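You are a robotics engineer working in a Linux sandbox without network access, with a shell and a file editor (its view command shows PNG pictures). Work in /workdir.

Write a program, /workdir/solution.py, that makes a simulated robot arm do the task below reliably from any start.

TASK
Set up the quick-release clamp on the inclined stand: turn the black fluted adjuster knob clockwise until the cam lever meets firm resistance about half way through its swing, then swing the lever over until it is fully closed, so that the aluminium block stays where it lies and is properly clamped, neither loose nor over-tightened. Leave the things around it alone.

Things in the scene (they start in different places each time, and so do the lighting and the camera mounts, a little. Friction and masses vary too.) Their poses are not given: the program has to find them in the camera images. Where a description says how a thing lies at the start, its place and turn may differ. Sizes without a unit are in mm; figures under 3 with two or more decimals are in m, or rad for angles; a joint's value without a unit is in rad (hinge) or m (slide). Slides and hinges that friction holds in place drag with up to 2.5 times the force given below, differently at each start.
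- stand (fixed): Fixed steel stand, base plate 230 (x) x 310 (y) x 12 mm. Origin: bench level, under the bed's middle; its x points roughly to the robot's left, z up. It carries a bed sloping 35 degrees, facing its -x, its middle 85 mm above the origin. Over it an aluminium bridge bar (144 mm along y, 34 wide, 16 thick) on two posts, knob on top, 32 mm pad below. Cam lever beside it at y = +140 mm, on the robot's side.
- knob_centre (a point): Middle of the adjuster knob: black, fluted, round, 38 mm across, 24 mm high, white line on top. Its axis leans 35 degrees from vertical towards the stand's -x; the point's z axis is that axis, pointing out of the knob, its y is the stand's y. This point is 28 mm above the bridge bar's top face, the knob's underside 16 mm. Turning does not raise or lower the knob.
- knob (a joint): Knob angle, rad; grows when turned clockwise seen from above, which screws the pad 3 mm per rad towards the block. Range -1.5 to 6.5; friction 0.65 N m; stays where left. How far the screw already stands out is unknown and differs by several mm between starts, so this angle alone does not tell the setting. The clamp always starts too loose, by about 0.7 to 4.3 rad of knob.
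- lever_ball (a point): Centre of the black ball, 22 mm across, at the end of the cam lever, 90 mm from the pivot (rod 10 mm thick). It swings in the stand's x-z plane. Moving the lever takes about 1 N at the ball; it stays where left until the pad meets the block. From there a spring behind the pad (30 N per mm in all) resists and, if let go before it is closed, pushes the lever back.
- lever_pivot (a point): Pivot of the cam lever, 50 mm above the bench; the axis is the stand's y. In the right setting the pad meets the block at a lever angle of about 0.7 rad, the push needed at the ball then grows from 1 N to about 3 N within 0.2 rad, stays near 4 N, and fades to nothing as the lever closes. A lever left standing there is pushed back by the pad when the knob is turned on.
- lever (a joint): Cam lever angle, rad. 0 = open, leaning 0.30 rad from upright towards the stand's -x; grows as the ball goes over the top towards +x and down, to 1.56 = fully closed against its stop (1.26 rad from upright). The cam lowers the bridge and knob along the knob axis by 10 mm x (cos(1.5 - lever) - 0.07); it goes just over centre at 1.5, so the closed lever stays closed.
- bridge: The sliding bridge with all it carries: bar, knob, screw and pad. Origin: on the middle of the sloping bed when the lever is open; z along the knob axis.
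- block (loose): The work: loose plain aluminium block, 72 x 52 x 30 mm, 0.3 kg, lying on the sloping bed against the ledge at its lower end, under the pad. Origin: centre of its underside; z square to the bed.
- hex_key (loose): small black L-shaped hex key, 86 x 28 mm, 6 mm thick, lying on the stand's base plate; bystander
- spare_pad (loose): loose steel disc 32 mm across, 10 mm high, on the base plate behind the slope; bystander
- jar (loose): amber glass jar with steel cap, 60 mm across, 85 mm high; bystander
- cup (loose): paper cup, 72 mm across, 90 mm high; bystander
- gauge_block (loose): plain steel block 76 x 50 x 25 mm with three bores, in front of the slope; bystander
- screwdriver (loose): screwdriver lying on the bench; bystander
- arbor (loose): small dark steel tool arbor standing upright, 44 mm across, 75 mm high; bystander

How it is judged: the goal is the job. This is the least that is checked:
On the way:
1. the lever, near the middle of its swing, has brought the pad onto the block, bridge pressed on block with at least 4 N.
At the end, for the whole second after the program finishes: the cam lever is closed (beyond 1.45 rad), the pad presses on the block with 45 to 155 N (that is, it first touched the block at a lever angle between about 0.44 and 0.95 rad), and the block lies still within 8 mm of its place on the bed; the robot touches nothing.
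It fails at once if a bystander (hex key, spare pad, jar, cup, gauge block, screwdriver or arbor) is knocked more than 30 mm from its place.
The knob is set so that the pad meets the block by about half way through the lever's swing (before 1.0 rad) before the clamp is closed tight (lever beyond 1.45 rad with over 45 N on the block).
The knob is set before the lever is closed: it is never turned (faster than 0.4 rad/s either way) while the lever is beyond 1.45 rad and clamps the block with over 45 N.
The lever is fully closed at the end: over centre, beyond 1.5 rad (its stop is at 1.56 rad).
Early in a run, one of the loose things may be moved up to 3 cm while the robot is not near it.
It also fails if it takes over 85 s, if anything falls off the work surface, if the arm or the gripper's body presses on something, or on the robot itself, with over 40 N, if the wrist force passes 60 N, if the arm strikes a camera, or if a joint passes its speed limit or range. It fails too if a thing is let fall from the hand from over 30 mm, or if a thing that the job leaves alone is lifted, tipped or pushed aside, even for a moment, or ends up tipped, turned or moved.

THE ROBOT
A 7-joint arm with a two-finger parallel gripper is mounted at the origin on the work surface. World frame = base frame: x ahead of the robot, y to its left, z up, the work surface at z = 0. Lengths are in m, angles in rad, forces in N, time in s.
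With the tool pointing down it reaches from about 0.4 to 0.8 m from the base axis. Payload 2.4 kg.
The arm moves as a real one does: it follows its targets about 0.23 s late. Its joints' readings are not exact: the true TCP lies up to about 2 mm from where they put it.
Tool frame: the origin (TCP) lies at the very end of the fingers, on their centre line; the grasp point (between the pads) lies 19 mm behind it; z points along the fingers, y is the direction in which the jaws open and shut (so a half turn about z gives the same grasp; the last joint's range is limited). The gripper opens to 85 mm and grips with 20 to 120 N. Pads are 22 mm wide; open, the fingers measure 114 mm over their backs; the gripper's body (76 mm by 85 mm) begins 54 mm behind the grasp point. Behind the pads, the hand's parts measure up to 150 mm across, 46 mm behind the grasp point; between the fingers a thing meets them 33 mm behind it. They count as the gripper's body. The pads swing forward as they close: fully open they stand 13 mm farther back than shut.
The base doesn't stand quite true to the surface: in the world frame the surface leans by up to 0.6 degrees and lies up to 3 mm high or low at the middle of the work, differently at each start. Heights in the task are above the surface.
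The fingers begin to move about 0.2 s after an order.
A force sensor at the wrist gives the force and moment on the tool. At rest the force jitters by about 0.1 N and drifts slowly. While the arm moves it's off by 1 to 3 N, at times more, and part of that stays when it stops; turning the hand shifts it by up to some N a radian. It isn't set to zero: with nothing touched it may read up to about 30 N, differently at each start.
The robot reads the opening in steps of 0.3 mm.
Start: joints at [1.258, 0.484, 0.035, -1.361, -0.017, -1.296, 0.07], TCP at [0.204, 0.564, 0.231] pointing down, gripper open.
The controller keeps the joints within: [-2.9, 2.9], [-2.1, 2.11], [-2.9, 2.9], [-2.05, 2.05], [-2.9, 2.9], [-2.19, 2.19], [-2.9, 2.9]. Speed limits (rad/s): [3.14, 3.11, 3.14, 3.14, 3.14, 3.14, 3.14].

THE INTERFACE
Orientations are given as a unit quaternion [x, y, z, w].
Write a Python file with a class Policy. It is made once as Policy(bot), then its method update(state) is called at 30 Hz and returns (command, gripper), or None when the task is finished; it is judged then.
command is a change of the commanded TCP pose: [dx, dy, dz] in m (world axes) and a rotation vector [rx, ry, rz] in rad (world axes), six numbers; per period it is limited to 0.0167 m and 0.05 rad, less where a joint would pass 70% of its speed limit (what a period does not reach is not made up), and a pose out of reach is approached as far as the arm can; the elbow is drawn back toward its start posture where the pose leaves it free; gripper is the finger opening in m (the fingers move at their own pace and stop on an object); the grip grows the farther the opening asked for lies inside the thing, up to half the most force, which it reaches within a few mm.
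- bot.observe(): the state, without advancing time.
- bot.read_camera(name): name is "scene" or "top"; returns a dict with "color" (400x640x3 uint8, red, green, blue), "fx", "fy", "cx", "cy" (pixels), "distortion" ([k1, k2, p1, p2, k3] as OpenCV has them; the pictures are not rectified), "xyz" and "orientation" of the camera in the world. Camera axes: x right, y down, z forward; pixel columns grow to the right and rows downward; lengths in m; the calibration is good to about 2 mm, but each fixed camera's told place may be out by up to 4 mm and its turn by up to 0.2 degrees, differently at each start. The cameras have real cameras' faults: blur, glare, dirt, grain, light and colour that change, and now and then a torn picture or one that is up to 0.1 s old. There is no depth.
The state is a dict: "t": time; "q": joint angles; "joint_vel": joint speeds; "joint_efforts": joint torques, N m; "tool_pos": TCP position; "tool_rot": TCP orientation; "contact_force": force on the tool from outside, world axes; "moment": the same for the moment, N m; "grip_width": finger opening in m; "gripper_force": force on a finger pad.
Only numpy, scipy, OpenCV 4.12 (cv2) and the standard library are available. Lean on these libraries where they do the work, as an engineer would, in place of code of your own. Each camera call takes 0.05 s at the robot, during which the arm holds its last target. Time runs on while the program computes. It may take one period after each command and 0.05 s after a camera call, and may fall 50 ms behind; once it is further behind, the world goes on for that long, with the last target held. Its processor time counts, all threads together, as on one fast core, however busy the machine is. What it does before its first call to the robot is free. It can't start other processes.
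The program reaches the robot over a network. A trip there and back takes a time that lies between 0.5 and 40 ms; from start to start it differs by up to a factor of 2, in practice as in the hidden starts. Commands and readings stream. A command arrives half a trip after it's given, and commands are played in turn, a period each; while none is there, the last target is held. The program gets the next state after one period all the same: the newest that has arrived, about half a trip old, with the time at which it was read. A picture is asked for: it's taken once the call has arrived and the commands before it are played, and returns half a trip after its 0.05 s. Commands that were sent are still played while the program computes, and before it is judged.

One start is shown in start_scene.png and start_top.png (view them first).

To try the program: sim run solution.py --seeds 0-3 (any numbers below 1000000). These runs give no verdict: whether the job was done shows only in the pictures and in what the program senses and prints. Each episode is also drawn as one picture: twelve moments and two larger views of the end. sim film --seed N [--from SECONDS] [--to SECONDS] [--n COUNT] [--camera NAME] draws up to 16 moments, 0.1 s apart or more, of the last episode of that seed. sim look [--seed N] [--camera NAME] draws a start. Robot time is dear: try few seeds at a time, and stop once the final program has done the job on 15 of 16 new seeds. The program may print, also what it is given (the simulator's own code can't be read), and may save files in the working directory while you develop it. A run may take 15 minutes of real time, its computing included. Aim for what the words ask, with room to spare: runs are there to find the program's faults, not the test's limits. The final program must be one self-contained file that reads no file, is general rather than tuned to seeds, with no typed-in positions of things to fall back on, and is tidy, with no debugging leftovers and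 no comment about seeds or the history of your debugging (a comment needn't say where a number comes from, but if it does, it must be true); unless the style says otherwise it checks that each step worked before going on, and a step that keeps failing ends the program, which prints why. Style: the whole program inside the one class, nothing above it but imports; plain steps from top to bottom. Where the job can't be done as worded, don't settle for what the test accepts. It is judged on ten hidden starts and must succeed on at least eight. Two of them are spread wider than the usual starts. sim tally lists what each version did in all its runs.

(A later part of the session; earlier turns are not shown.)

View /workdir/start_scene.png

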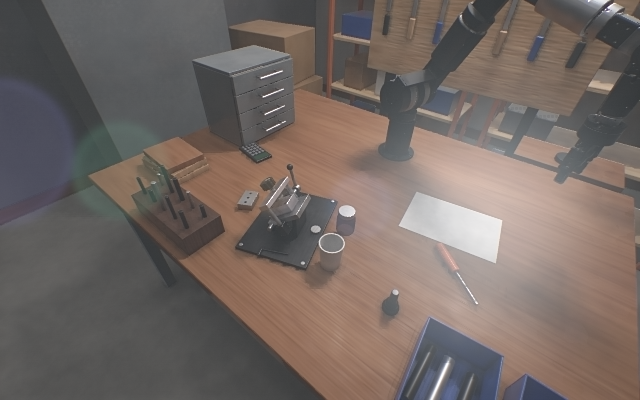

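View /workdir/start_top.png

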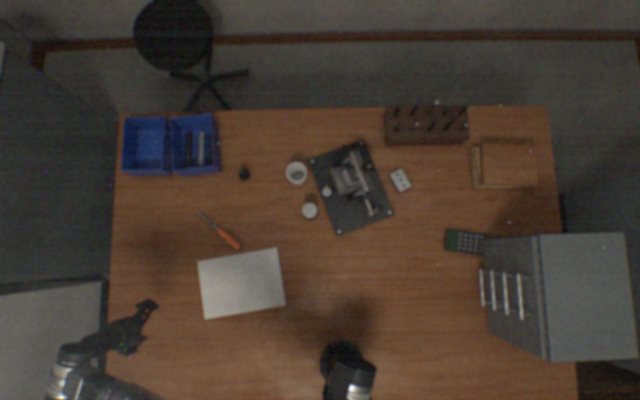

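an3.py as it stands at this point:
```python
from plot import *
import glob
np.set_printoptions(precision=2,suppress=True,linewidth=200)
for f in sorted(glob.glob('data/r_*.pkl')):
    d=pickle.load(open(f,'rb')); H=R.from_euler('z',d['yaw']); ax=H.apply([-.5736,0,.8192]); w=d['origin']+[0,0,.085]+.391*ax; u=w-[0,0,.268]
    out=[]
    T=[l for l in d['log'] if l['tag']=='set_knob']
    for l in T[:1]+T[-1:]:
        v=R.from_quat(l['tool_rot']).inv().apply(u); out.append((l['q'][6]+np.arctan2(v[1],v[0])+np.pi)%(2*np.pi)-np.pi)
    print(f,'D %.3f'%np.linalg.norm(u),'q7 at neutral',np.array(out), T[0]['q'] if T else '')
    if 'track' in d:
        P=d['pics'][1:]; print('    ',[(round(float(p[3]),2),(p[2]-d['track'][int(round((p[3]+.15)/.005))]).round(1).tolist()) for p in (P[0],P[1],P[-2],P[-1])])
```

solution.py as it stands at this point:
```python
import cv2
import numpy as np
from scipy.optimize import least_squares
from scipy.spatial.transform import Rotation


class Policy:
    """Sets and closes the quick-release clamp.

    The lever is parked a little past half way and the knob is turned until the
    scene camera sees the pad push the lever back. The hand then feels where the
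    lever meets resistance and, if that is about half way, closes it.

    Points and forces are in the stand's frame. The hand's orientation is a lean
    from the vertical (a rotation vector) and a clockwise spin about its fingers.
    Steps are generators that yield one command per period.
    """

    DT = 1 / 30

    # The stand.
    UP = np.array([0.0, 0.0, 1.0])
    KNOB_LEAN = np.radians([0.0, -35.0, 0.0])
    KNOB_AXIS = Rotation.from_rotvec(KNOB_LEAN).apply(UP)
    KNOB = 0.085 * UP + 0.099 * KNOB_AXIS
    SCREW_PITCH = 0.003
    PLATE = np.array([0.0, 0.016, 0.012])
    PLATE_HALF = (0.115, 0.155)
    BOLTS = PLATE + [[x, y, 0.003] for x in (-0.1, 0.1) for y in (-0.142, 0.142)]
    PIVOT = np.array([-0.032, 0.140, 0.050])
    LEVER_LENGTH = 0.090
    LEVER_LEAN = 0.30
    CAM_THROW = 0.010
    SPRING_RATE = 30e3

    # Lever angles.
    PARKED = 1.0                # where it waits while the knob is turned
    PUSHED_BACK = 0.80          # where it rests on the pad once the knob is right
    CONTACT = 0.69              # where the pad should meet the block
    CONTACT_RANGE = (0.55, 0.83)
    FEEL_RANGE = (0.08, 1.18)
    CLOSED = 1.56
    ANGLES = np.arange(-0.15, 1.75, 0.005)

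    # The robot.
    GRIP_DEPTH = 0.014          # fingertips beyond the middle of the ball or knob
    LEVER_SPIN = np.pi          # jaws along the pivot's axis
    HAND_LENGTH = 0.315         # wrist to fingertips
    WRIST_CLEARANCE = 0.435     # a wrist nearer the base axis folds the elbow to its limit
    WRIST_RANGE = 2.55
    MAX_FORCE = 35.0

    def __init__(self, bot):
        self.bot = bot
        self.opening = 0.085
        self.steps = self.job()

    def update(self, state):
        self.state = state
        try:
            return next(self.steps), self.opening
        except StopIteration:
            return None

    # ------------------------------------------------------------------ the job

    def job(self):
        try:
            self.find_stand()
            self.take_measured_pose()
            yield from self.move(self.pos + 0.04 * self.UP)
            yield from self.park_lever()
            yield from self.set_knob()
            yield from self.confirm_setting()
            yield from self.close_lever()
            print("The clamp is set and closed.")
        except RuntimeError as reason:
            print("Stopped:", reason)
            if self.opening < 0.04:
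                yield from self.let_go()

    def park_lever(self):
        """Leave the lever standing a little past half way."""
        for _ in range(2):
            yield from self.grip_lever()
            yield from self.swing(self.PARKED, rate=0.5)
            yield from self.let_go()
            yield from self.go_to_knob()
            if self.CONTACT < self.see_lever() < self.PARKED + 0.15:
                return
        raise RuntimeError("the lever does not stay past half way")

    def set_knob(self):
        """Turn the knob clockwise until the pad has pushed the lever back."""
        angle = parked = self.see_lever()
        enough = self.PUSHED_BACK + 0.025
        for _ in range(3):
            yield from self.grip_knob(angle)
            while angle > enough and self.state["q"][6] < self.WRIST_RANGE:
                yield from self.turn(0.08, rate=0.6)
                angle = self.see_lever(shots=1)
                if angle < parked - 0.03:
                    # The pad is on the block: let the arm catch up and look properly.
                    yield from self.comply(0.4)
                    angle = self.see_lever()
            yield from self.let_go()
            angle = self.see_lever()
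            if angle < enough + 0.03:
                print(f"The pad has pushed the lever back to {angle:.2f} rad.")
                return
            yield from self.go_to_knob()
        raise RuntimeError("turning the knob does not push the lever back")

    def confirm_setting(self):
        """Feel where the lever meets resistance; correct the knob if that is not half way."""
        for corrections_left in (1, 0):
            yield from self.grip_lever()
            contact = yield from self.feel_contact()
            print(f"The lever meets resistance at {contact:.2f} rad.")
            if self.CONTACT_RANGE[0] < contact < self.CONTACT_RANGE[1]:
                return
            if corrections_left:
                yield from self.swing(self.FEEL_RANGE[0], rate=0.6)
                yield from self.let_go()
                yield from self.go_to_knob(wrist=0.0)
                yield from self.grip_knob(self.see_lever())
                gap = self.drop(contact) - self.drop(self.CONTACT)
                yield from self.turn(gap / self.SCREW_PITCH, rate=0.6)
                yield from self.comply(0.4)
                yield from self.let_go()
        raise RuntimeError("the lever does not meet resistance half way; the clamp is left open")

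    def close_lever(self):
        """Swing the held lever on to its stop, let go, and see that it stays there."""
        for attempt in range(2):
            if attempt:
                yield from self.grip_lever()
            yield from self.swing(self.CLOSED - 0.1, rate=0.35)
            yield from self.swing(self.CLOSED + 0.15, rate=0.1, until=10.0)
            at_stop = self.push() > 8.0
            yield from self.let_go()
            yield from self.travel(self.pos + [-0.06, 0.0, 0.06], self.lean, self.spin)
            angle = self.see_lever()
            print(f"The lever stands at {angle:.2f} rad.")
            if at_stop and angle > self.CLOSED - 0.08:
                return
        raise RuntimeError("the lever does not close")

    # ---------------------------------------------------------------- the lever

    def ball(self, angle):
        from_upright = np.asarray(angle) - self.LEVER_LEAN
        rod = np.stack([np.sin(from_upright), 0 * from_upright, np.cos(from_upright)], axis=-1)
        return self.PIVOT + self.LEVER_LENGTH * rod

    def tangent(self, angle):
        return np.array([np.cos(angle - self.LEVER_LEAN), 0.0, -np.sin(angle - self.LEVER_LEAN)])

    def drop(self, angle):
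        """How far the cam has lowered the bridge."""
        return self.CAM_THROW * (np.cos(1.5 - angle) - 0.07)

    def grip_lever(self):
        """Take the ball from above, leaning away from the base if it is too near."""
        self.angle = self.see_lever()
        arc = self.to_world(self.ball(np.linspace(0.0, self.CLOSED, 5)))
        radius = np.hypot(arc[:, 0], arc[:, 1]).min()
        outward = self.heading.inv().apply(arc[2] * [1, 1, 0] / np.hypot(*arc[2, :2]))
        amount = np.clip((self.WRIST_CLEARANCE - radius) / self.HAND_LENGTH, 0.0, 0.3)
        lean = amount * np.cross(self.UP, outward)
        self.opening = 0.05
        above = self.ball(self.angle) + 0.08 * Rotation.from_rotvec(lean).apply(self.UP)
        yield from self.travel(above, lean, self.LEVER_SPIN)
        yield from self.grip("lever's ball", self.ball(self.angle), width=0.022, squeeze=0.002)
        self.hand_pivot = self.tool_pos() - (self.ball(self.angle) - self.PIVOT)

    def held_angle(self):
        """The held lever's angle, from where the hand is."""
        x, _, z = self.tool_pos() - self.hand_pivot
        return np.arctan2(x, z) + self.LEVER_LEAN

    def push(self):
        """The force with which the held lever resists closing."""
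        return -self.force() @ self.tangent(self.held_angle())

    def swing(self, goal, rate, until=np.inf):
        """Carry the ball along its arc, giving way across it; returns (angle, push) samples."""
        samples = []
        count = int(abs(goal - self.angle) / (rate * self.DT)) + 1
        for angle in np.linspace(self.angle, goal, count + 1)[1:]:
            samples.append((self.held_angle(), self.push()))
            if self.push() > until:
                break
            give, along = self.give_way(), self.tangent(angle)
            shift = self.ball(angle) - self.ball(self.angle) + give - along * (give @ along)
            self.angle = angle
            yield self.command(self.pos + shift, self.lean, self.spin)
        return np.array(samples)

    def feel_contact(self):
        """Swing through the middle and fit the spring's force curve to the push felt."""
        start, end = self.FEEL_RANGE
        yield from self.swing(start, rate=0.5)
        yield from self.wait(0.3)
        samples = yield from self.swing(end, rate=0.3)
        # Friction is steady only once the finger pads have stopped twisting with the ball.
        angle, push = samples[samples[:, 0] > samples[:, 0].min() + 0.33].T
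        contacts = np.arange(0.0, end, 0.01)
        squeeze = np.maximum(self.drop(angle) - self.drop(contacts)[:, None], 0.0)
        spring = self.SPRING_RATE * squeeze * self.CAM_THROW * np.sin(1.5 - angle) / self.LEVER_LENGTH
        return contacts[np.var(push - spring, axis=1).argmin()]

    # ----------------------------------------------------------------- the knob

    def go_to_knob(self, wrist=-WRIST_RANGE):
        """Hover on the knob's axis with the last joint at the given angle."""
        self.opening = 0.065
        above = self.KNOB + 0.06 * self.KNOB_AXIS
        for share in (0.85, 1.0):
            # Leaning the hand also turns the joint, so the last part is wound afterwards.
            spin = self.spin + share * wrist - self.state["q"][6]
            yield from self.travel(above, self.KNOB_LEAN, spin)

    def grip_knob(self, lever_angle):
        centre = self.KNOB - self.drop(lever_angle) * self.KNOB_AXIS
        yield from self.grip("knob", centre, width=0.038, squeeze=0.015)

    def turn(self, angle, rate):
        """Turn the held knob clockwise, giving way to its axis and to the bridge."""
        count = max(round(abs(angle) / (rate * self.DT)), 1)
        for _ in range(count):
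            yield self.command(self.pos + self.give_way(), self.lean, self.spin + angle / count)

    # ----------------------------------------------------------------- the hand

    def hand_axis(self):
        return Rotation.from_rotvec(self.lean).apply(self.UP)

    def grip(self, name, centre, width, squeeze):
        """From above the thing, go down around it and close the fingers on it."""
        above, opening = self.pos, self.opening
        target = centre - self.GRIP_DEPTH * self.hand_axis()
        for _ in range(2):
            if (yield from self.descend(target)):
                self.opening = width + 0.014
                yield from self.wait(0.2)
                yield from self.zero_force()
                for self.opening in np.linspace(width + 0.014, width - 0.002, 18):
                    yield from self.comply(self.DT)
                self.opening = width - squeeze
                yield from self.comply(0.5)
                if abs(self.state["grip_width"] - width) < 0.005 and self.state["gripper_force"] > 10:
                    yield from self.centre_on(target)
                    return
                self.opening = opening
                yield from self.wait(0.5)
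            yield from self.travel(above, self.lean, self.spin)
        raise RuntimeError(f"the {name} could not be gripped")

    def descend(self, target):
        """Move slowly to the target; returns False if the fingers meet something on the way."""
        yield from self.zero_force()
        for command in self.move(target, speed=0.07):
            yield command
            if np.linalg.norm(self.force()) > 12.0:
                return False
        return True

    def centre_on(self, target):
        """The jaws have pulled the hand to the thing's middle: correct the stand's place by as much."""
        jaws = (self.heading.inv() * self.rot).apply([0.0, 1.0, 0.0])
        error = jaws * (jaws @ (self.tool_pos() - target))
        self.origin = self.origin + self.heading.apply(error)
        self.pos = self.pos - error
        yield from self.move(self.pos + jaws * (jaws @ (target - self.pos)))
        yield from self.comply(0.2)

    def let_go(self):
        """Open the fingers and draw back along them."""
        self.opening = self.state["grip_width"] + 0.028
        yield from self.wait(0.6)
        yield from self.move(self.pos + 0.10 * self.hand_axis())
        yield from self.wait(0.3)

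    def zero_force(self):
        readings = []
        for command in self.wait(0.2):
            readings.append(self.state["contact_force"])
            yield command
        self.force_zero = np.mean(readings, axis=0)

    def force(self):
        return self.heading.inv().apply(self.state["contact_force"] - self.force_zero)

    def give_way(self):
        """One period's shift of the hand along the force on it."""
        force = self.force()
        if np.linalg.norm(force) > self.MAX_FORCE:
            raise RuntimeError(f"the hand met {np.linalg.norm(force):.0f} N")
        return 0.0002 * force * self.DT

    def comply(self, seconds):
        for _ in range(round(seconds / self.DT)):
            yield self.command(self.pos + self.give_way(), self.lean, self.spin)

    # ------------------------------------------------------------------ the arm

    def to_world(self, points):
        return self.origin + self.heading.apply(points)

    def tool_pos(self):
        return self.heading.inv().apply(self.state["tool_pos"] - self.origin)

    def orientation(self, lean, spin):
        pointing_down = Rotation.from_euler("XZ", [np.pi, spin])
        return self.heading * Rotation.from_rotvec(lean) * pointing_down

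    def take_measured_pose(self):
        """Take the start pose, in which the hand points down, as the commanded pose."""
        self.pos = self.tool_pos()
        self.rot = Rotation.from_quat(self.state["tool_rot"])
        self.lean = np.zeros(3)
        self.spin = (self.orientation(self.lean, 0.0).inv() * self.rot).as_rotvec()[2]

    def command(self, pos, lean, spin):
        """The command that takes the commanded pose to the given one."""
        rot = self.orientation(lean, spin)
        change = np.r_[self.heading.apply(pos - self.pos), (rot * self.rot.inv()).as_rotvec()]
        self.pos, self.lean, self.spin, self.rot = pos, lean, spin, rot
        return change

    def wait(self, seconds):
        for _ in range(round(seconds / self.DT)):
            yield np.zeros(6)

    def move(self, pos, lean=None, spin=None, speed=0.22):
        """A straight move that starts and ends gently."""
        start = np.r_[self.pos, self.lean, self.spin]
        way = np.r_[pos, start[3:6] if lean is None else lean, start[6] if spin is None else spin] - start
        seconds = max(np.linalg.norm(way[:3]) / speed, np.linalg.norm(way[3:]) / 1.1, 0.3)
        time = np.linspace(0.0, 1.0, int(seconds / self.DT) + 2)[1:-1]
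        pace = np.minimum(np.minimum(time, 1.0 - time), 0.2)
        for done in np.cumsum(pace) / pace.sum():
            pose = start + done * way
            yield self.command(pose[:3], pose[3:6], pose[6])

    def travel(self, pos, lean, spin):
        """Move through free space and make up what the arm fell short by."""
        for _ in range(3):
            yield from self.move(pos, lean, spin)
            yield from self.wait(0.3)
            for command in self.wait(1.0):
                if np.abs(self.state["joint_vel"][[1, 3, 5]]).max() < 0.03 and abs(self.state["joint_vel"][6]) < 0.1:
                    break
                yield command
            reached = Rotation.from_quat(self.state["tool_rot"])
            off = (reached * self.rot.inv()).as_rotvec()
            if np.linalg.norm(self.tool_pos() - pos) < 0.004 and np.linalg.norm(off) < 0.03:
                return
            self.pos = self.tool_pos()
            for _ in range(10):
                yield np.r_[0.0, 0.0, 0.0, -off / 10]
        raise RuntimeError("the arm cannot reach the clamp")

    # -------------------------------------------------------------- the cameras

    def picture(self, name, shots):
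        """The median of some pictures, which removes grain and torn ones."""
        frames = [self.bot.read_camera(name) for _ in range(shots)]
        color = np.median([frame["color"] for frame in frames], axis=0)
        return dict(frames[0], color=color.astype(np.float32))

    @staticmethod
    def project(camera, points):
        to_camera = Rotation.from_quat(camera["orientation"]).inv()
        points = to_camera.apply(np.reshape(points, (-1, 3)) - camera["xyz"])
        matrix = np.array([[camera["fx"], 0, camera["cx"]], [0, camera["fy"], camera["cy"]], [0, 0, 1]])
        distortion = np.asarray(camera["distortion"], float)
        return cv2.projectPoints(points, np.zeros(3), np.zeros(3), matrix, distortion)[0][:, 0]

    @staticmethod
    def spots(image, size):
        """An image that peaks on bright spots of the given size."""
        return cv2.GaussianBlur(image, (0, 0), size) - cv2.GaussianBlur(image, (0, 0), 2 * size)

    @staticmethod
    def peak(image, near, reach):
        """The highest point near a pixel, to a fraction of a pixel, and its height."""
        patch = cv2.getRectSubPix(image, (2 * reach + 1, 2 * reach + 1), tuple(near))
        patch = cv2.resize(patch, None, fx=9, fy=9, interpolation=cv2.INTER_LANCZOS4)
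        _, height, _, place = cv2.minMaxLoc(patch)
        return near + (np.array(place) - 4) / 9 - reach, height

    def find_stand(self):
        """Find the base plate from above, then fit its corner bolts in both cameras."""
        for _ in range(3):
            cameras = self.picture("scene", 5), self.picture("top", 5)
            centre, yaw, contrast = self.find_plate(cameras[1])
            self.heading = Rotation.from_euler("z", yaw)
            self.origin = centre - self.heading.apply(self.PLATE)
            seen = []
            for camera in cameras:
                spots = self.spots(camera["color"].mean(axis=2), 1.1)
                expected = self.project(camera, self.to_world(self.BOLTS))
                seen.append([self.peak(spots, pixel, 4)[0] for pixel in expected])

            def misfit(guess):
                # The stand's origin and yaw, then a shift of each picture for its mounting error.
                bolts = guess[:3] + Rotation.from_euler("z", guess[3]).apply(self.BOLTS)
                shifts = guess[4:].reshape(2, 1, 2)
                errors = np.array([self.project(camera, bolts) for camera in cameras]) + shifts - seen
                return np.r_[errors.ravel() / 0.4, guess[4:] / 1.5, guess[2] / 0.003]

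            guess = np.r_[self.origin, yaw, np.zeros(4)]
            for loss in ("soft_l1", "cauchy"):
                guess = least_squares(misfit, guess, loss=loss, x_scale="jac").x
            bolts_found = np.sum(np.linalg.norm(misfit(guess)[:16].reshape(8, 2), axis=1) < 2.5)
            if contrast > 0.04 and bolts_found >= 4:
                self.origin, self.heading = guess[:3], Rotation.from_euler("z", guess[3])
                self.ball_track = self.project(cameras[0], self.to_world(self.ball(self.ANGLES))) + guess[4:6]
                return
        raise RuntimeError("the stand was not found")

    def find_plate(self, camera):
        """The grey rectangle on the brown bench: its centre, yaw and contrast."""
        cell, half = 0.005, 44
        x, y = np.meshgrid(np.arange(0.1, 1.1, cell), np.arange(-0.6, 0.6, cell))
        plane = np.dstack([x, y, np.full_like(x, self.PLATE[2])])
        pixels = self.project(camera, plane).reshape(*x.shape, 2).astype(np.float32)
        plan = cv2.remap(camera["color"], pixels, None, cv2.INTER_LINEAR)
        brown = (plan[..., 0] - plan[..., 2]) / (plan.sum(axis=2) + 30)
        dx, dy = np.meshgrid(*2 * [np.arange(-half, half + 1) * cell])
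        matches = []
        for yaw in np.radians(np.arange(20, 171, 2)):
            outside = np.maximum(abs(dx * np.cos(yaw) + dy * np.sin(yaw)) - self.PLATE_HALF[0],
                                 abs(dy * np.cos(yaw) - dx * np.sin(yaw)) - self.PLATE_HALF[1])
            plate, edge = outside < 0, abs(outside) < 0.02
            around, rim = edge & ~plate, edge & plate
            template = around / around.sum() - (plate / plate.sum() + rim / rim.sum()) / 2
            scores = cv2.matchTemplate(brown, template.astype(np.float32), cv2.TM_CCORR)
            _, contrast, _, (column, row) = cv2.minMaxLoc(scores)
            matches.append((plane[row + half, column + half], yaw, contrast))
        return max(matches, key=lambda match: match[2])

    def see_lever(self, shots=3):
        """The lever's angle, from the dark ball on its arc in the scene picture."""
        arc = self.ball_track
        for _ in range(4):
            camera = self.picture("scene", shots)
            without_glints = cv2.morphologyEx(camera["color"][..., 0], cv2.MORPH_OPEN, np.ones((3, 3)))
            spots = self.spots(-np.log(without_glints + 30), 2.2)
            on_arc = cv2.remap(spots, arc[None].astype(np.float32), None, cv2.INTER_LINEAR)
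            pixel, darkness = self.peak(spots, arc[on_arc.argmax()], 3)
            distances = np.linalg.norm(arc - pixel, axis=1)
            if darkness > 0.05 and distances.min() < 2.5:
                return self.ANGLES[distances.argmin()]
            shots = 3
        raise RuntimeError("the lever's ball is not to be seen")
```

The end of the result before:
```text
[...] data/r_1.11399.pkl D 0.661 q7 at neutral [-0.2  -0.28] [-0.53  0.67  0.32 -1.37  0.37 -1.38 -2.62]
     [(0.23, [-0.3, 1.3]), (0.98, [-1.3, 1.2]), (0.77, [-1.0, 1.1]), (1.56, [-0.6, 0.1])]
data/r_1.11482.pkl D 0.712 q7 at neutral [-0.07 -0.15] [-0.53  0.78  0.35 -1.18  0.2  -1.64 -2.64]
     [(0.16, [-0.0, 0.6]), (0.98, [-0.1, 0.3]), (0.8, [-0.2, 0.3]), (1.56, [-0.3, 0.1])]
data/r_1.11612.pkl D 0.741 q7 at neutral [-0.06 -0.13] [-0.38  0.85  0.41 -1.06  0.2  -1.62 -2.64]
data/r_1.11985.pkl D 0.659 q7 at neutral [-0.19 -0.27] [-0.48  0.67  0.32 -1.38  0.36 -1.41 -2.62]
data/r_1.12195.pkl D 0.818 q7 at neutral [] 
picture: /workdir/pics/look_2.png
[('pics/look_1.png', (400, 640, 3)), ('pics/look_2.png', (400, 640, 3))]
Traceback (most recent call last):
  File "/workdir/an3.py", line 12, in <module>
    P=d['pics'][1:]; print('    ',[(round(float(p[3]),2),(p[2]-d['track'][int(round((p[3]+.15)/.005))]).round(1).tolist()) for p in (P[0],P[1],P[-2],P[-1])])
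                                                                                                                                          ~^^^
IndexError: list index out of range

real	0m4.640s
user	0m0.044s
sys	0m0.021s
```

```bash
cd /workdir; mkdir -p looks; for s in $(seq 10 69); do f=$(sim look --seed $s --camera top | sed 's/picture: //'); cp $f looks/$s.png; done; cat > scan.py <<'E'
import cv2,pickle,glob,numpy as np
from solution import Policy
from scipy.spatial.transform import Rotation as R
cams=[pickle.load(open(f,'rb'))[0][2] for f in glob.glob('data/g_*')]
cam=dict(cams[0],xyz=np.mean([c['xyz'] for c in cams],0),orientation=R.from_quat([c['orientation'] for c in cams]).mean().as_quat())
p=Policy(None); out=[]
for f in glob.glob('looks/*.png'):
    c,y,m=p.find_plate(dict(cam,color=cv2.imread(f)[...,::-1].astype(np.float32)))
    H=R.from_euler('z',y); o=c-H.apply(p.PLATE); D=np.linalg.norm(o+[0,0,.085-.268]+.391*H.apply(p.KNOB_AXIS)); r=np.hypot(*(o+H.apply(p.PIVOT))[:2])
    out.append((D,f,o[0],o[1],np.degrees(y),m,r))
for o in sorted(out): print('D %.3f %s x %.3f y %.3f yaw %.0f contrast %.3f r %.3f'%o)
E
python3 scan.py
```

```text
D 0.624 looks/40.png x 0.551 y -0.051 yaw 88 contrast 0.144 r 0.417
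D 0.628 looks/11.png x 0.556 y -0.051 yaw 88 contrast 0.036 r 0.422
D 0.631 looks/19.png x 0.606 y 0.079 yaw 88 contrast 0.147 r 0.468
D 0.635 looks/52.png x 0.606 y 0.034 yaw 86 contrast 0.168 r 0.464
D 0.636 looks/36.png x 0.576 y 0.036 yaw 94 contrast 0.136 r 0.439
D 0.638 looks/21.png x 0.601 y 0.091 yaw 92 contrast 0.144 r 0.465
D 0.639 looks/55.png x 0.581 y 0.041 yaw 94 contrast 0.127 r 0.444
D 0.646 looks/58.png x 0.556 y 0.054 yaw 104 contrast 0.153 r 0.428
D 0.653 looks/67.png x 0.541 y -0.032 yaw 102 contrast 0.158 r 0.421
D 0.654 looks/57.png x 0.551 y -0.027 yaw 100 contrast 0.138 r 0.427
D 0.655 looks/17.png x 0.556 y -0.017 yaw 100 contrast 0.146 r 0.430
D 0.672 looks/65.png x 0.546 y -0.119 yaw 94 contrast 0.162 r 0.439
D 0.672 looks/10.png x 0.581 y -0.085 yaw 90 contrast 0.162 r 0.456
D 0.673 looks/34.png x 0.545 y 0.011 yaw 112 contrast 0.151 r 0.433
D 0.675 looks/59.png x 0.556 y -0.067 yaw 100 contrast 0.117 r 0.441
D 0.678 looks/45.png x 0.606 y -0.009 yaw 94 contrast 0.160 r 0.471
D 0.684 looks/28.png x 0.661 y 0.044 yaw 86 contrast 0.138 r 0.520
D 0.685 looks/15.png x 0.606 y -0.096 yaw 86 contrast 0.130 r 0.479
D 0.688 looks/66.png x 0.565 y 0.026 yaw 112 contrast 0.178 r 0.451
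D 0.696 looks/48.png x 0.656 y -0.011 yaw 86 contrast 0.172 r 0.515
D 0.702 looks/12.png x 0.661 y 0.096 yaw 94 contrast 0.164 r 0.526
D 0.703 looks/63.png x 0.610 y 0.095 yaw 108 contrast 0.171 r 0.487
D 0.704 looks/51.png x 0.646 y 0.026 yaw 94 contrast 0.163 r 0.509
D 0.709 looks/39.png x 0.529 y -0.098 yaw 116 contrast 0.103 r 0.458
D 0.710 looks/64.png x 0.586 y -0.087 yaw 100 contrast 0.129 r 0.475
D 0.711 looks/37.png x 0.584 y 0.057 yaw 116 contrast 0.152 r 0.474
D 0.713 looks/26.png x 0.570 y -0.023 yaw 114 contrast 0.151 r 0.468
D 0.714 looks/46.png x 0.601 y -0.031 yaw 104 contrast 0.136 r 0.482
D 0.723 looks/27.png x 0.626 y -0.048 yaw 98 contrast 0.158 r 0.502
D 0.724 looks/49.png x 0.615 y 0.076 yaw 112 contrast 0.155 r 0.497
D 0.724 looks/23.png x 0.701 y 0.064 yaw 88 contrast 0.129 r 0.561
D 0.725 looks/61.png x 0.560 y -0.120 yaw 108 contrast 0.155 r 0.478
D 0.725 looks/30.png x 0.606 y -0.082 yaw 100 contrast 0.164 r 0.493
D 0.727 looks/47.png x 0.636 y -0.084 yaw 92 contrast 0.127 r 0.512
D 0.731 looks/56.png x 0.574 y -0.048 yaw 116 contrast 0.124 r 0.483
D 0.733 looks/43.png x 0.635 y 0.065 yaw 108 contrast 0.161 r 0.512
D 0.739 looks/33.png x 0.671 y 0.012 yaw 96 contrast 0.173 r 0.536
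D 0.742 looks/14.png x 0.585 y -0.068 yaw 114 contrast 0.111 r 0.495
D 0.753 looks/54.png x 0.634 y 0.097 yaw 116 contrast 0.158 r 0.523
D 0.756 looks/20.png x 0.650 y 0.025 yaw 108 contrast 0.138 r 0.529
D 0.757 looks/16.png x 0.656 y -0.027 yaw 102 contrast 0.162 r 0.533
D 0.757 looks/35.png x 0.595 y -0.110 yaw 110 contrast 0.155 r 0.510
D 0.757 looks/18.png x 0.696 y -0.040 yaw 90 contrast 0.123 r 0.561
D 0.758 looks/62.png x 0.691 y 0.037 yaw 98 contrast 0.148 r 0.557
D 0.760 looks/60.png x 0.583 y -0.051 yaw 124 contrast 0.136 r 0.510
D 0.760 looks/68.png x 0.676 y 0.054 yaw 104 contrast 0.124 r 0.548
D 0.763 looks/38.png x 0.619 y -0.018 yaw 116 contrast 0.162 r 0.519
D 0.763 looks/31.png x 0.626 y -0.101 yaw 104 contrast 0.131 r 0.524
D 0.764 looks/25.png x 0.576 y -0.202 yaw 102 contrast 0.132 r 0.517
D 0.772 looks/13.png x 0.706 y 0.037 yaw 98 contrast 0.111 r 0.572
D 0.783 looks/53.png x 0.603 y -0.066 yaw 124 contrast 0.142 r 0.533
D 0.783 looks/44.png x 0.578 y -0.121 yaw 126 contrast 0.114 r 0.535
D 0.789 looks/29.png x 0.604 y -0.097 yaw 122 contrast 0.155 r 0.539
D 0.789 looks/69.png x 0.644 y -0.028 yaw 116 contrast 0.160 r 0.546
D 0.792 looks/50.png x 0.648 y 0.149 yaw 126 contrast 0.155 r 0.555
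D 0.795 looks/41.png x 0.654 y 0.033 yaw 120 contrast 0.099 r 0.552
D 0.803 looks/32.png x 0.653 y 0.084 yaw 126 contrast 0.095 r 0.559
D 0.803 looks/24.png x 0.675 y -0.071 yaw 106 contrast 0.167 r 0.567
D 0.807 looks/22.png x 0.645 y -0.109 yaw 112 contrast 0.148 r 0.561
D 0.813 looks/42.png x 0.700 y 0.041 yaw 112 contrast 0.134 r 0.583
```

```bash
cd /workdir; python3 -c "
import cv2,numpy as np
cv2.imwrite('a.png',np.vstack([np.hstack([cv2.imread('looks/%d.png'%s) for s in r]) for r in ((11,32),(41,25))]))"; sim look --seed 11 --camera scene
```

View /workdir/a.png

```text
picture: /workdir/pics/look_63.png
```

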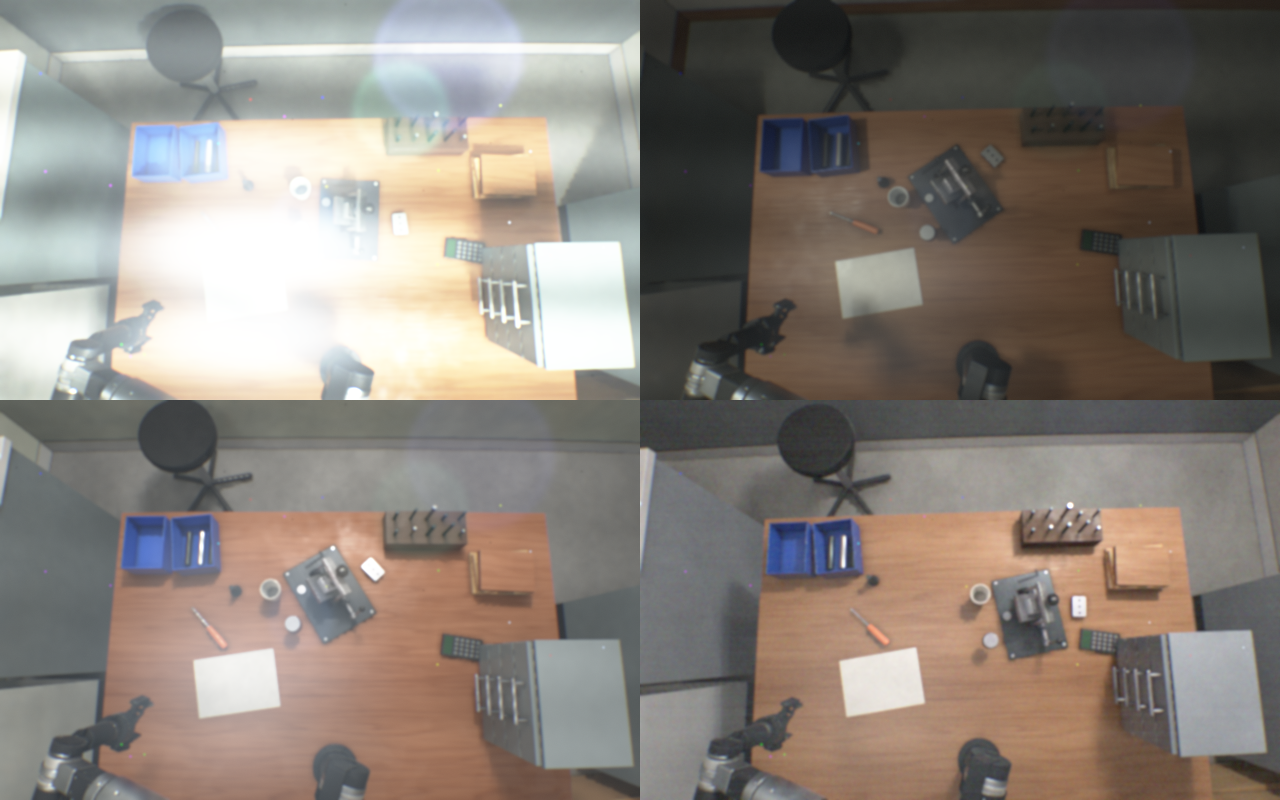

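```bash
cd /workdir; cat > solution.py <<'E'
import cv2
import numpy as np
from scipy.optimize import least_squares
from scipy.spatial.transform import Rotation


class Policy:
    """Sets and closes the quick-release clamp.

    The lever is parked a little past half way and the knob is turned until the
    scene camera sees the pad push the lever back. The hand then feels where the
    lever meets resistance and, if that is about half way, closes it.

    Points and forces are in the stand's frame. The hand's position is that of a
    point between its pads. Its attitude is four angles: a lean from the vertical
    (about x and y), a clockwise spin about the leaning axis, and a slant about
    the direction of the jaws. Steps are generators that yield a command a period.
    """

    DT = 1 / 30

    # The stand.
    UP = np.array([0.0, 0.0, 1.0])
    KNOB_LEAN = np.radians([0.0, -35.0])
    KNOB_AXIS = Rotation.from_rotvec([*KNOB_LEAN, 0.0]).apply(UP)
    KNOB = 0.085 * UP + 0.099 * KNOB_AXIS
    PLATE = np.array([0.0, 0.016, 0.012])
    PLATE_HALF = (0.115, 0.155)
    BOLTS = PLATE + [[x, y, 0.003] for x in (-0.1, 0.1) for y in (-0.142, 0.142)]
    PIVOT = np.array([-0.032, 0.140, 0.050])
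    LEVER_LENGTH = 0.090
    LEVER_LEAN = 0.30
    CAM_THROW = 0.010
    SCREW_PITCH = 0.003
    SPRING_RATE = 30e3

    # Lever angles.
    PARKED = 1.0                # where it waits while the knob is turned
    PUSHED_BACK = 0.82          # the knob is right once the pad has pushed it back past this
    CONTACT = 0.69              # where the pad should meet the block
    CONTACT_RANGE = (0.55, 0.83)
    FEEL_RANGE = (0.08, 1.18)
    CLOSED = 1.56
    ANGLES = np.arange(-0.15, 1.75, 0.005)

    # The robot.
    GRIP_DEPTH = 0.014          # from the fingertips to the point between the pads
    HAND_LENGTH = 0.30          # from that point to the wrist
    SHOULDER = np.array([0.0, 0.0, 0.268])
    WRIST_NEAREST = 0.455       # from the base axis; nearer, the elbow folds to its limit
    WRIST_FARTHEST = 0.81       # from the shoulder; farther, the elbow is all but straight
    LAST_JOINT_MAX = 2.55
    KNOB_HOVER = 0.05
    LEVER_HOVER = 0.09
    MAX_FORCE = 35.0

    def __init__(self, bot):
        self.bot = bot
        self.opening = 0.085
        self.steps = self.job()

    def update(self, state):
        self.state = state
        try:
            return next(self.steps), self.opening
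        except StopIteration:
            return None

    # ------------------------------------------------------------------ the job

    def job(self):
        try:
            self.find_stand()
            self.take_start_pose()
            yield from self.move(self.pos + 0.04 * self.UP)
            yield from self.park_lever()
            yield from self.set_knob()
            yield from self.confirm_setting()
            yield from self.close_lever()
            print("The clamp is set and closed.")
        except RuntimeError as reason:
            print("Stopped:", reason)
            if self.state["gripper_force"] > 5:
                yield from self.let_go(self.KNOB_HOVER)

    def park_lever(self):
        """Leave the lever standing a little past half way, and go over to the knob."""
        for _ in range(2):
            yield from self.grip_lever()
            yield from self.swing(self.PARKED, rate=0.5)
            yield from self.let_go(self.LEVER_HOVER + 0.02)
            yield from self.go_to_knob()
            if self.CONTACT < self.see_lever() < self.PARKED + 0.15:
                return
        raise RuntimeError("the lever does not stay past half way")

    def set_knob(self):
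        """Turn the knob clockwise until the pad has pushed the lever back."""
        angle = parked = self.see_lever()
        for regrip in range(4):
            if regrip:
                yield from self.go_to_knob()
            yield from self.grip_knob(angle)
            while angle > self.PUSHED_BACK and self.can_turn_on():
                yield from self.turn(0.08)
                angle = self.see_lever(shots=1)
                if angle < parked - 0.03:
                    # The pad is on the block: let the arm catch up and look properly.
                    yield from self.comply(0.4)
                    angle = self.see_lever()
            yield from self.comply(0.2)
            yield from self.let_go(self.KNOB_HOVER)
            angle = self.see_lever()
            if angle < self.PUSHED_BACK + 0.03:
                print(f"The pad has pushed the lever back to {angle:.2f} rad.")
                return
        raise RuntimeError("turning the knob does not push the lever back")

    def confirm_setting(self):
        """Feel where the lever meets resistance; correct the knob if that is not half way."""
        for corrections_left in (1, 0):
            yield from self.grip_lever()
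            contact = yield from self.feel_contact()
            print(f"The lever meets resistance at {contact:.2f} rad.")
            if self.CONTACT_RANGE[0] < contact < self.CONTACT_RANGE[1]:
                return
            yield from self.swing(0.3, rate=0.5)
            if corrections_left:
                turn = (self.drop(contact) - self.drop(self.CONTACT)) / self.SCREW_PITCH
                yield from self.let_go(self.LEVER_HOVER)
                yield from self.go_to_knob(turn)
                yield from self.grip_knob(self.see_lever())
                yield from self.turn(turn)
                yield from self.comply(0.4)
                yield from self.let_go(self.KNOB_HOVER)
        raise RuntimeError("the lever does not meet resistance half way; the clamp is left open")

    def close_lever(self):
        """Swing the held lever on to its stop, let go, and see that it stays there."""
        for regrip in range(2):
            if regrip:
                yield from self.grip_lever()
            yield from self.swing(self.CLOSED - 0.08, rate=0.35)
            yield from self.swing(self.CLOSED + 0.15, rate=0.08, until=8.0)
            at_stop = self.push() > 8.0
            yield from self.let_go(0.15)
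            angle = self.see_lever()
            print(f"The lever stands at {angle:.2f} rad.")
            if at_stop and angle > self.CLOSED - 0.08:
                return
        raise RuntimeError("the lever does not close")

    # ---------------------------------------------------------------- the lever

    def ball(self, angle):
        from_upright = np.asarray(angle) - self.LEVER_LEAN
        rod = np.stack([np.sin(from_upright), 0 * from_upright, np.cos(from_upright)], axis=-1)
        return self.PIVOT + self.LEVER_LENGTH * rod

    def tangent(self, angle):
        return np.array([np.cos(angle - self.LEVER_LEAN), 0.0, -np.sin(angle - self.LEVER_LEAN)])

    def drop(self, angle):
        """How far the cam has lowered the bridge."""
        return self.CAM_THROW * (np.cos(1.5 - angle) - 0.07)

    def grip_lever(self):
        """Take the ball from above, jaws along the pivot, leaning out if the base is near."""
        self.angle = self.see_lever()
        arc = self.to_world(self.ball(np.linspace(0.0, self.CLOSED, 5))) * [1, 1, 0]
        radii = np.linalg.norm(arc, axis=1)
        outward = self.heading.inv().apply(arc[2] / radii[2])
        lean = np.clip((self.WRIST_NEAREST - radii.min()) / self.HAND_LENGTH, 0.0, 0.3)
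        attitude = np.array([-lean * outward[1], lean * outward[0], np.pi, 0.0])
        ball = self.ball(self.angle)
        self.opening = 0.05
        yield from self.travel(ball + self.LEVER_HOVER * self.hand_axis(attitude), attitude)
        yield from self.grip("lever's ball", ball, width=0.022, squeeze=0.002)
        self.hand_pivot = self.measured_pos() - (ball - self.PIVOT)

    def held_angle(self):
        """The held lever's angle, from where the hand is."""
        x, _, z = self.measured_pos() - self.hand_pivot
        return np.arctan2(x, z) + self.LEVER_LEAN

    def push(self):
        """The force with which the held lever resists closing."""
        return -self.force() @ self.tangent(self.held_angle())

    def swing(self, goal, rate, until=np.inf):
        """Carry the ball along its arc, giving way across it; returns (angle, push) samples."""
        samples = []
        count = int(abs(goal - self.angle) / (rate * self.DT)) + 1
        for angle in np.linspace(self.angle, goal, count + 1)[1:]:
            samples.append((self.held_angle(), self.push()))
            if self.push() > until:
                break
            give, along = self.give_way(), self.tangent(angle)
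            shift = self.ball(angle) - self.ball(self.angle) + give - along * (give @ along)
            self.angle = angle
            yield self.command(self.pos + shift, self.attitude)
        return np.array(samples)

    def feel_contact(self):
        """Swing through the middle and fit the spring's force curve to the push felt."""
        start, end = self.FEEL_RANGE
        yield from self.swing(start, rate=0.5)
        yield from self.wait(0.3)
        samples = yield from self.swing(end, rate=0.3)
        # Friction is steady only once the finger pads have stopped twisting with the ball.
        angle, push = samples[samples[:, 0] > samples[:, 0].min() + 0.33].T
        if len(angle) < 30:
            raise RuntimeError("the lever does not swing")
        contacts = np.arange(0.3, end, 0.01)
        squeeze = np.maximum(self.drop(angle) - self.drop(contacts)[:, None], 0.0)
        spring = self.SPRING_RATE * squeeze * self.CAM_THROW * np.sin(1.5 - angle) / self.LEVER_LENGTH
        return contacts[np.var(push - spring, axis=1).argmin()]

    # ----------------------------------------------------------------- the knob

    def plan_stroke(self):
        """The longest turn in reach: the attitude at its middle, and half its length.

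        A far knob is out of reach along its axis, so the hand slants towards the robot.
        """
        away = self.to_world(self.KNOB + self.HAND_LENGTH * self.KNOB_AXIS) - self.SHOULDER
        x, y, _ = self.orientation([*self.KNOB_LEAN, 0.0, 0.0]).inv().apply(away)
        middle = np.arctan2(y, x) % (2 * np.pi)     # here the last joint is near zero
        spins = np.arange(0.0, 2.21, 0.1)
        strokes = []
        for slant in (0.0, 0.15, 0.3, 0.45):
            axes = np.array([self.hand_axis([*self.KNOB_LEAN, middle + spin, slant]) for spin in spins])
            wrists = self.to_world(self.KNOB + (self.KNOB_HOVER + self.HAND_LENGTH) * axes)
            in_reach = np.linalg.norm(wrists - self.SHOULDER, axis=1) < self.WRIST_FARTHEST
            strokes.append((np.array([*self.KNOB_LEAN, middle, slant]), spins[in_reach].max(initial=0.0)))
        attitude, half = max(strokes, key=lambda stroke: stroke[1])
        if half < 0.3:
            raise RuntimeError("the knob is out of reach")
        return attitude, half

    def go_to_knob(self, turn=None):
        """Hover over the knob, wound back for the given turn or else for the longest one."""
        attitude, half = self.plan_stroke()
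        self.last_spin = attitude[2] + half
        attitude[2] -= half if turn is None else turn / 2
        self.opening = 0.065
        centre = self.KNOB - self.drop(self.angle) * self.KNOB_AXIS
        yield from self.travel(centre + self.KNOB_HOVER * self.hand_axis(attitude), attitude)

    def grip_knob(self, lever_angle):
        centre = self.KNOB - self.drop(lever_angle) * self.KNOB_AXIS
        yield from self.grip("knob", centre, width=0.038, squeeze=0.015)

    def can_turn_on(self):
        return self.attitude[2] < self.last_spin and self.state["q"][6] < self.LAST_JOINT_MAX

    def turn(self, angle, rate=0.6):
        """Turn the held knob clockwise, giving way to its axis and to the bridge."""
        count = max(round(abs(angle) / (rate * self.DT)), 1)
        for _ in range(count):
            yield self.command(self.pos + self.give_way(), self.attitude + [0, 0, angle / count, 0])

    # ----------------------------------------------------------------- the hand

    def grip(self, name, centre, width, squeeze):
        """From above the thing, go down around it and close the fingers gently on it."""
        above, opening = self.pos, self.opening
        for _ in range(2):
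            if (yield from self.descend(centre)):
                self.opening = width + 0.014
                yield from self.wait(0.2)
                yield from self.zero_force()
                for gap in np.linspace(0.014, -0.002, 18):
                    self.opening = width + gap
                    yield from self.comply(self.DT)
                self.opening = width - squeeze
                yield from self.comply(0.5)
                if abs(self.state["grip_width"] - width) < 0.005 and self.state["gripper_force"] > 10:
                    yield from self.centre_on(centre)
                    return
                self.opening = opening
                yield from self.wait(0.5)
            yield from self.travel(above, self.attitude)
        raise RuntimeError(f"the {name} could not be gripped")

    def descend(self, target):
        """Move slowly to the target; returns False if the fingers meet something on the way."""
        yield from self.zero_force()
        for command in self.move(target, speed=0.07):
            yield command
            if np.linalg.norm(self.force()) > 12.0:
                return False
        return True

    def centre_on(self, centre):
        """The jaws have pulled the hand to the thing's middle: correct the stand's place by as much."""
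        jaws = (self.heading.inv() * self.orientation(self.attitude)).apply([0.0, 1.0, 0.0])
        error = jaws * (jaws @ (self.measured_pos() - centre))
        self.origin = self.origin + self.heading.apply(error)
        self.pos = self.pos - error
        yield from self.move(self.pos + jaws * (jaws @ (centre - self.pos)))
        yield from self.comply(0.2)

    def let_go(self, distance):
        """Open the fingers and draw back along them."""
        self.opening = self.state["grip_width"] + 0.028
        yield from self.wait(0.6)
        yield from self.move(self.pos + distance * self.hand_axis(self.attitude), speed=0.15)
        yield from self.wait(0.3)

    def zero_force(self):
        readings = []
        for command in self.wait(0.2):
            readings.append(self.state["contact_force"])
            yield command
        self.force_zero = np.mean(readings, axis=0)

    def force(self):
        return self.heading.inv().apply(self.state["contact_force"] - self.force_zero)

    def give_way(self):
        """One period's shift of the hand along the force on it."""
        force = self.force()
        if np.linalg.norm(force) > self.MAX_FORCE:
            raise RuntimeError(f"the hand met {np.linalg.norm(force):.0f} N")
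        return 0.0002 * force * self.DT

    def comply(self, seconds):
        for _ in range(round(seconds / self.DT)):
            yield self.command(self.pos + self.give_way(), self.attitude)

    # ------------------------------------------------------------------ the arm

    def to_world(self, points):
        return self.origin + self.heading.apply(points)

    def orientation(self, attitude):
        lean_x, lean_y, spin, slant = attitude
        pointing_down = Rotation.from_euler("XZY", [np.pi, spin, slant])
        return self.heading * Rotation.from_rotvec([lean_x, lean_y, 0.0]) * pointing_down

    def hand_axis(self, attitude):
        """The direction from the fingertips to the wrist."""
        return (self.heading.inv() * self.orientation(attitude)).apply([0.0, 0.0, -1.0])

    def measured_pos(self):
        back = Rotation.from_quat(self.state["tool_rot"]).apply([0.0, 0.0, -self.GRIP_DEPTH])
        return self.heading.inv().apply(self.state["tool_pos"] + back - self.origin)

    def take_start_pose(self):
        """Take the start pose, in which the hand points down, as the commanded pose."""
        spun = self.orientation(np.zeros(4)).inv() * Rotation.from_quat(self.state["tool_rot"])
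        self.pos = self.measured_pos()
        self.attitude = np.array([0.0, 0.0, spun.as_rotvec()[2], 0.0])

    def command(self, pos, attitude):
        """The command that takes the commanded pose to the given one."""
        shift = pos - self.pos - self.GRIP_DEPTH * (self.hand_axis(attitude) - self.hand_axis(self.attitude))
        rotation = self.orientation(attitude) * self.orientation(self.attitude).inv()
        self.pos, self.attitude = pos, attitude
        return np.r_[self.heading.apply(shift), rotation.as_rotvec()]

    def wait(self, seconds):
        for _ in range(round(seconds / self.DT)):
            yield np.zeros(6)

    def move(self, pos, attitude=None, speed=0.22):
        """A straight move that starts and ends gently."""
        start = np.r_[self.pos, self.attitude]
        way = np.r_[pos, self.attitude if attitude is None else attitude] - start
        seconds = max(np.linalg.norm(way[:3]) / speed, np.linalg.norm(way[3:]) / 1.1, 0.3)
        time = np.linspace(0.0, 1.0, int(seconds / self.DT) + 2)[1:-1]
        pace = np.minimum(np.minimum(time, 1.0 - time), 0.2)
        for done in np.cumsum(pace) / pace.sum():
            pose = start + done * way
            yield self.command(pose[:3], pose[3:])

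    def travel(self, pos, attitude):
        """Move through free space and make up what the arm fell short by."""
        for _ in range(3):
            yield from self.move(pos, attitude)
            yield from self.wait(0.5)
            lag = self.orientation(attitude) * Rotation.from_quat(self.state["tool_rot"]).inv()
            if np.linalg.norm(self.measured_pos() - pos) < 0.004 and lag.magnitude() < 0.03:
                return
            self.pos = self.measured_pos()
            for _ in range(10):
                yield np.r_[0.0, 0.0, 0.0, lag.as_rotvec() / 10]
        raise RuntimeError("the arm cannot reach the clamp")

    # -------------------------------------------------------------- the cameras

    def picture(self, name, shots):
        """The median of some pictures, which removes grain and torn ones."""
        frames = [self.bot.read_camera(name) for _ in range(shots)]
        color = np.median([frame["color"] for frame in frames], axis=0)
        return dict(frames[0], color=color.astype(np.float32))

    @staticmethod
    def project(camera, points):
        to_camera = Rotation.from_quat(camera["orientation"]).inv()
        points = to_camera.apply(np.reshape(points, (-1, 3)) - camera["xyz"])
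        matrix = np.array([[camera["fx"], 0, camera["cx"]], [0, camera["fy"], camera["cy"]], [0, 0, 1]])
        distortion = np.asarray(camera["distortion"], float)
        return cv2.projectPoints(points, np.zeros(3), np.zeros(3), matrix, distortion)[0][:, 0]

    @staticmethod
    def spots(image, size):
        """An image that peaks on bright spots of the given size."""
        return cv2.GaussianBlur(image, (0, 0), size) - cv2.GaussianBlur(image, (0, 0), 2 * size)

    @staticmethod
    def peak(image, near, reach):
        """The highest point near a pixel, to a fraction of a pixel, and its height."""
        patch = cv2.getRectSubPix(image, (2 * reach + 1, 2 * reach + 1), tuple(near))
        patch = cv2.resize(patch, None, fx=9, fy=9, interpolation=cv2.INTER_LANCZOS4)
        _, height, _, place = cv2.minMaxLoc(patch)
        return near + (np.array(place) - 4) / 9 - reach, height

    def find_stand(self):
        """Find the base plate, then fit its corner bolts in both cameras."""
        for _ in range(3):
            cameras = self.picture("scene", 5), self.picture("top", 5)
            centre, yaw = self.find_plate(cameras)
            self.heading = Rotation.from_euler("z", yaw)
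            self.origin = centre - self.heading.apply(self.PLATE)
            seen = []
            for camera in cameras:
                spots = self.spots(camera["color"].mean(axis=2), 1.1)
                expected = self.project(camera, self.to_world(self.BOLTS))
                seen.append([self.peak(spots, pixel, 4)[0] for pixel in expected])

            def misfit(guess):
                # The stand's origin and yaw, then a shift of each picture for its mounting error.
                bolts = guess[:3] + Rotation.from_euler("z", guess[3]).apply(self.BOLTS)
                shifts = guess[4:].reshape(2, 1, 2)
                errors = np.array([self.project(camera, bolts) for camera in cameras]) + shifts - seen
                return np.r_[errors.ravel() / 0.4, guess[4:] / 1.5, guess[2] / 0.003]

            guess = np.r_[self.origin, yaw, np.zeros(4)]
            for loss in ("soft_l1", "cauchy"):
                guess = least_squares(misfit, guess, loss=loss, x_scale="jac").x
            bolts_found = np.sum(np.linalg.norm(misfit(guess)[:16].reshape(8, 2), axis=1) < 2.5)
            if bolts_found >= 4:
                self.origin, self.heading = guess[:3], Rotation.from_euler("z", guess[3])
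                self.ball_track = self.project(cameras[0], self.to_world(self.ball(self.ANGLES))) + guess[4:6]
                return
        raise RuntimeError("the stand was not found")

    def find_plate(self, cameras):
        """The centre and yaw of the dark grey rectangle on the brown bench."""
        cell, half = 0.005, 44
        x, y = np.meshgrid(np.arange(0.15, 1.08, cell), np.arange(-0.55, 0.55, cell))
        plane = np.dstack([x, y, np.full_like(x, self.PLATE[2])])
        brown = 0.0
        for camera in cameras:
            pixels = self.project(camera, plane).reshape(*x.shape, 2).astype(np.float32)
            plan = cv2.remap(camera["color"], pixels, None, cv2.INTER_LINEAR, borderMode=cv2.BORDER_REPLICATE)
            brown = brown + np.log(plan[..., 0] + 20) - 0.7 * np.log(plan[..., 2] + 20)
        dx, dy = np.meshgrid(*2 * [np.arange(-half, half + 1) * cell])
        matches = []
        for yaw in np.radians(np.arange(30, 166, 2)):
            outside = np.maximum(abs(dx * np.cos(yaw) + dy * np.sin(yaw)) - self.PLATE_HALF[0],
                                 abs(dy * np.cos(yaw) - dx * np.sin(yaw)) - self.PLATE_HALF[1])
            plate, edge = outside < 0, abs(outside) < 0.02
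            around, rim = edge & ~plate, edge & plate
            template = around / around.sum() - (plate / plate.sum() + 3 * rim / rim.sum()) / 4
            scores = cv2.matchTemplate(brown, template.astype(np.float32), cv2.TM_CCORR)
            _, contrast, _, (column, row) = cv2.minMaxLoc(scores)
            matches.append((contrast, plane[row + half, column + half], yaw))
        return max(matches, key=lambda match: match[0])[1:]

    def see_lever(self, shots=3):
        """The lever's angle, from the dark ball on its arc in the scene picture."""
        for count in (shots, 3, 5, 5):
            red = self.picture("scene", count)["color"][..., 0]
            without_glints = cv2.morphologyEx(red, cv2.MORPH_OPEN, np.ones((3, 3)))
            spots = self.spots(-np.log(without_glints + 30), 2.2)
            on_track = cv2.remap(spots, self.ball_track[None].astype(np.float32), None, cv2.INTER_LINEAR)
            pixel, darkness = self.peak(spots, self.ball_track[on_track.argmax()], 3)
            distances = np.linalg.norm(self.ball_track - pixel, axis=1)
            if darkness > 0.04 and distances.min() < 3.0:
                return self.ANGLES[distances.argmin()]
        raise RuntimeError("the lever's ball is not to be seen")
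E
python3 - <<'E'
s=open('wrap.txt').read()
a=s.index("    def grip(s")
s=s[:a]+'''    def grip(s,name,centre,width,squeeze):
        yield from super().grip(name,centre,width,squeeze)
        off=s.heading.inv().apply(s.origin-s.origin0)+s.measured_pos()-centre; s.grips.append((name,off))
        print('  t %.1f'%s.state['t'],name,'w %.4f F %.0f'%(s.state['grip_width'],s.state['gripper_force']),'off',(off*1e3).round(1),'att',s.attitude.round(2),'q7 %.2f'%s.state['q'][6])
'''
s=s.replace("'q4 %.2f q7 %.2f %.2f'%(Q[:,3].min(),","'q4 %.2f %.2f q6 %.2f q7 %.2f %.2f'%(Q[:,3].min(),Q[:,3].max(),Q[:,5].min(),")
open('wrap.txt','w').write(s)
E
cat > off.py <<'E'
import glob,numpy as np,time,pickle,solution
from solution import Policy
from scipy.spatial.transform import Rotation as R
ls=solution.least_squares; last={}
def spy(*a,**k): last['r']=ls(*a,**k); return last['r']
solution.least_squares=spy
np.set_printoptions(precision=1,suppress=True,linewidth=200)
for f in sorted(glob.glob('data/r_*.pkl')):
    d=pickle.load(open(f,'rb')); cams=dict(zip(('scene','top'),d['pics'][0][1:]))
    p=Policy(None); p.picture=lambda n,k:cams[n]; t=time.process_time(); p.find_stand(); t=time.process_time()-t
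    c,y=p.find_plate(list(cams.values())); e=p.heading.inv().apply(c-p.to_world(p.PLATE))
    a,h=p.plan_stroke()
    print(f[7:14],'coarse err',e[:2]*1e3,'%.1f'%np.degrees(y-p.heading.as_rotvec()[2]),'bolts',np.linalg.norm(last['r'].fun[:16].reshape(8,2),axis=1),last['r'].x[4:],'lever %.2f'%p.see_lever(),a[2:],round(h,1),'%.2fs'%t)
E
python3 off.py
```

```text
1.10000 coarse err [-0.7  3.1] 1.0 bolts [0.1 9.4 0.3 0.7 0.3 0.5 0.5 0.7] [ 0.3 -0.1  0.1 -0.1] lever 0.15 [1.7 0. ] 2.2 0.20s
1.10861 coarse err [-0.3 -3.6] -0.4 bolts [0.8 6.  0.6 0.5 0.2 0.6 0.3 0.4] [ 0.5 -1.4 -0.5 -1.4] lever 0.13 [1.7 0. ] 2.2 0.18s
1.11399 coarse err [-1.8 -1.8] 0.7 bolts [1.  4.3 0.7 0.5 1.1 0.7 0.9 0.2] [-0.3 -0.1 -0.3  0.5] lever 0.24 [1.9 0. ] 2.2 0.17s
1.11482 coarse err [-0.6  4. ] 0.8 bolts [0.7 0.9 0.1 2.1 0.2 0.1 0.1 0.3] [ 0.3 -0.2  0.2  0.9] lever 0.16 [2.3 0. ] 2.2 0.20s
1.11612 coarse err [1.  3.8] 0.3 bolts [ 0.8 16.   0.8  1.1  0.4  0.5  0.6  0.3] [-0.6 -0.6 -0.5  1.5] lever 0.27 [2.1 0. ] 2.2 0.18s
1.11985 coarse err [ 1.9 -2.9] 0.9 bolts [ 0.4 12.1  0.4  0.3  0.6  0.5  0.8  0.3] [-0.   1.1  0.  -0.6] lever 0.08 [1.9 0. ] 2.2 0.14s
1.12195 coarse err [-2.2 -4. ] 0.8 bolts [0.5 5.7 0.3 0.7 0.8 0.2 0.9 0.8] [ 0.6 -0.2  0.1 -1. ] lever 0.04 [2.2 0.5] 1.3 0.18s
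1.12716 coarse err [0.6 0.5] 0.2 bolts [2.2 4.  0.4 0.3 0.5 0.7 0.5 0.9] [ 0.5 -0.2  0.6 -0.5] lever 0.08 [2.2 0. ] 2.2 0.15s
1.12900 coarse err [ 2.1 -2.3] -1.1 bolts [ 0.1 12.3  0.4  9.3  0.3  0.4  1.1  0.5] [-0.3 -0.2  0.1 -0.2] lever 0.16 [1.6 0. ] 2.2 0.17s
1.14303 coarse err [ 0.2 -5.6] 0.1 bolts [12.2  6.3  1.1  2.6  0.4  1.4  0.9  0.6] [-0.1  1.1  0.3 -0. ] lever 0.17 [2. 0.] 2.2 0.16s
```

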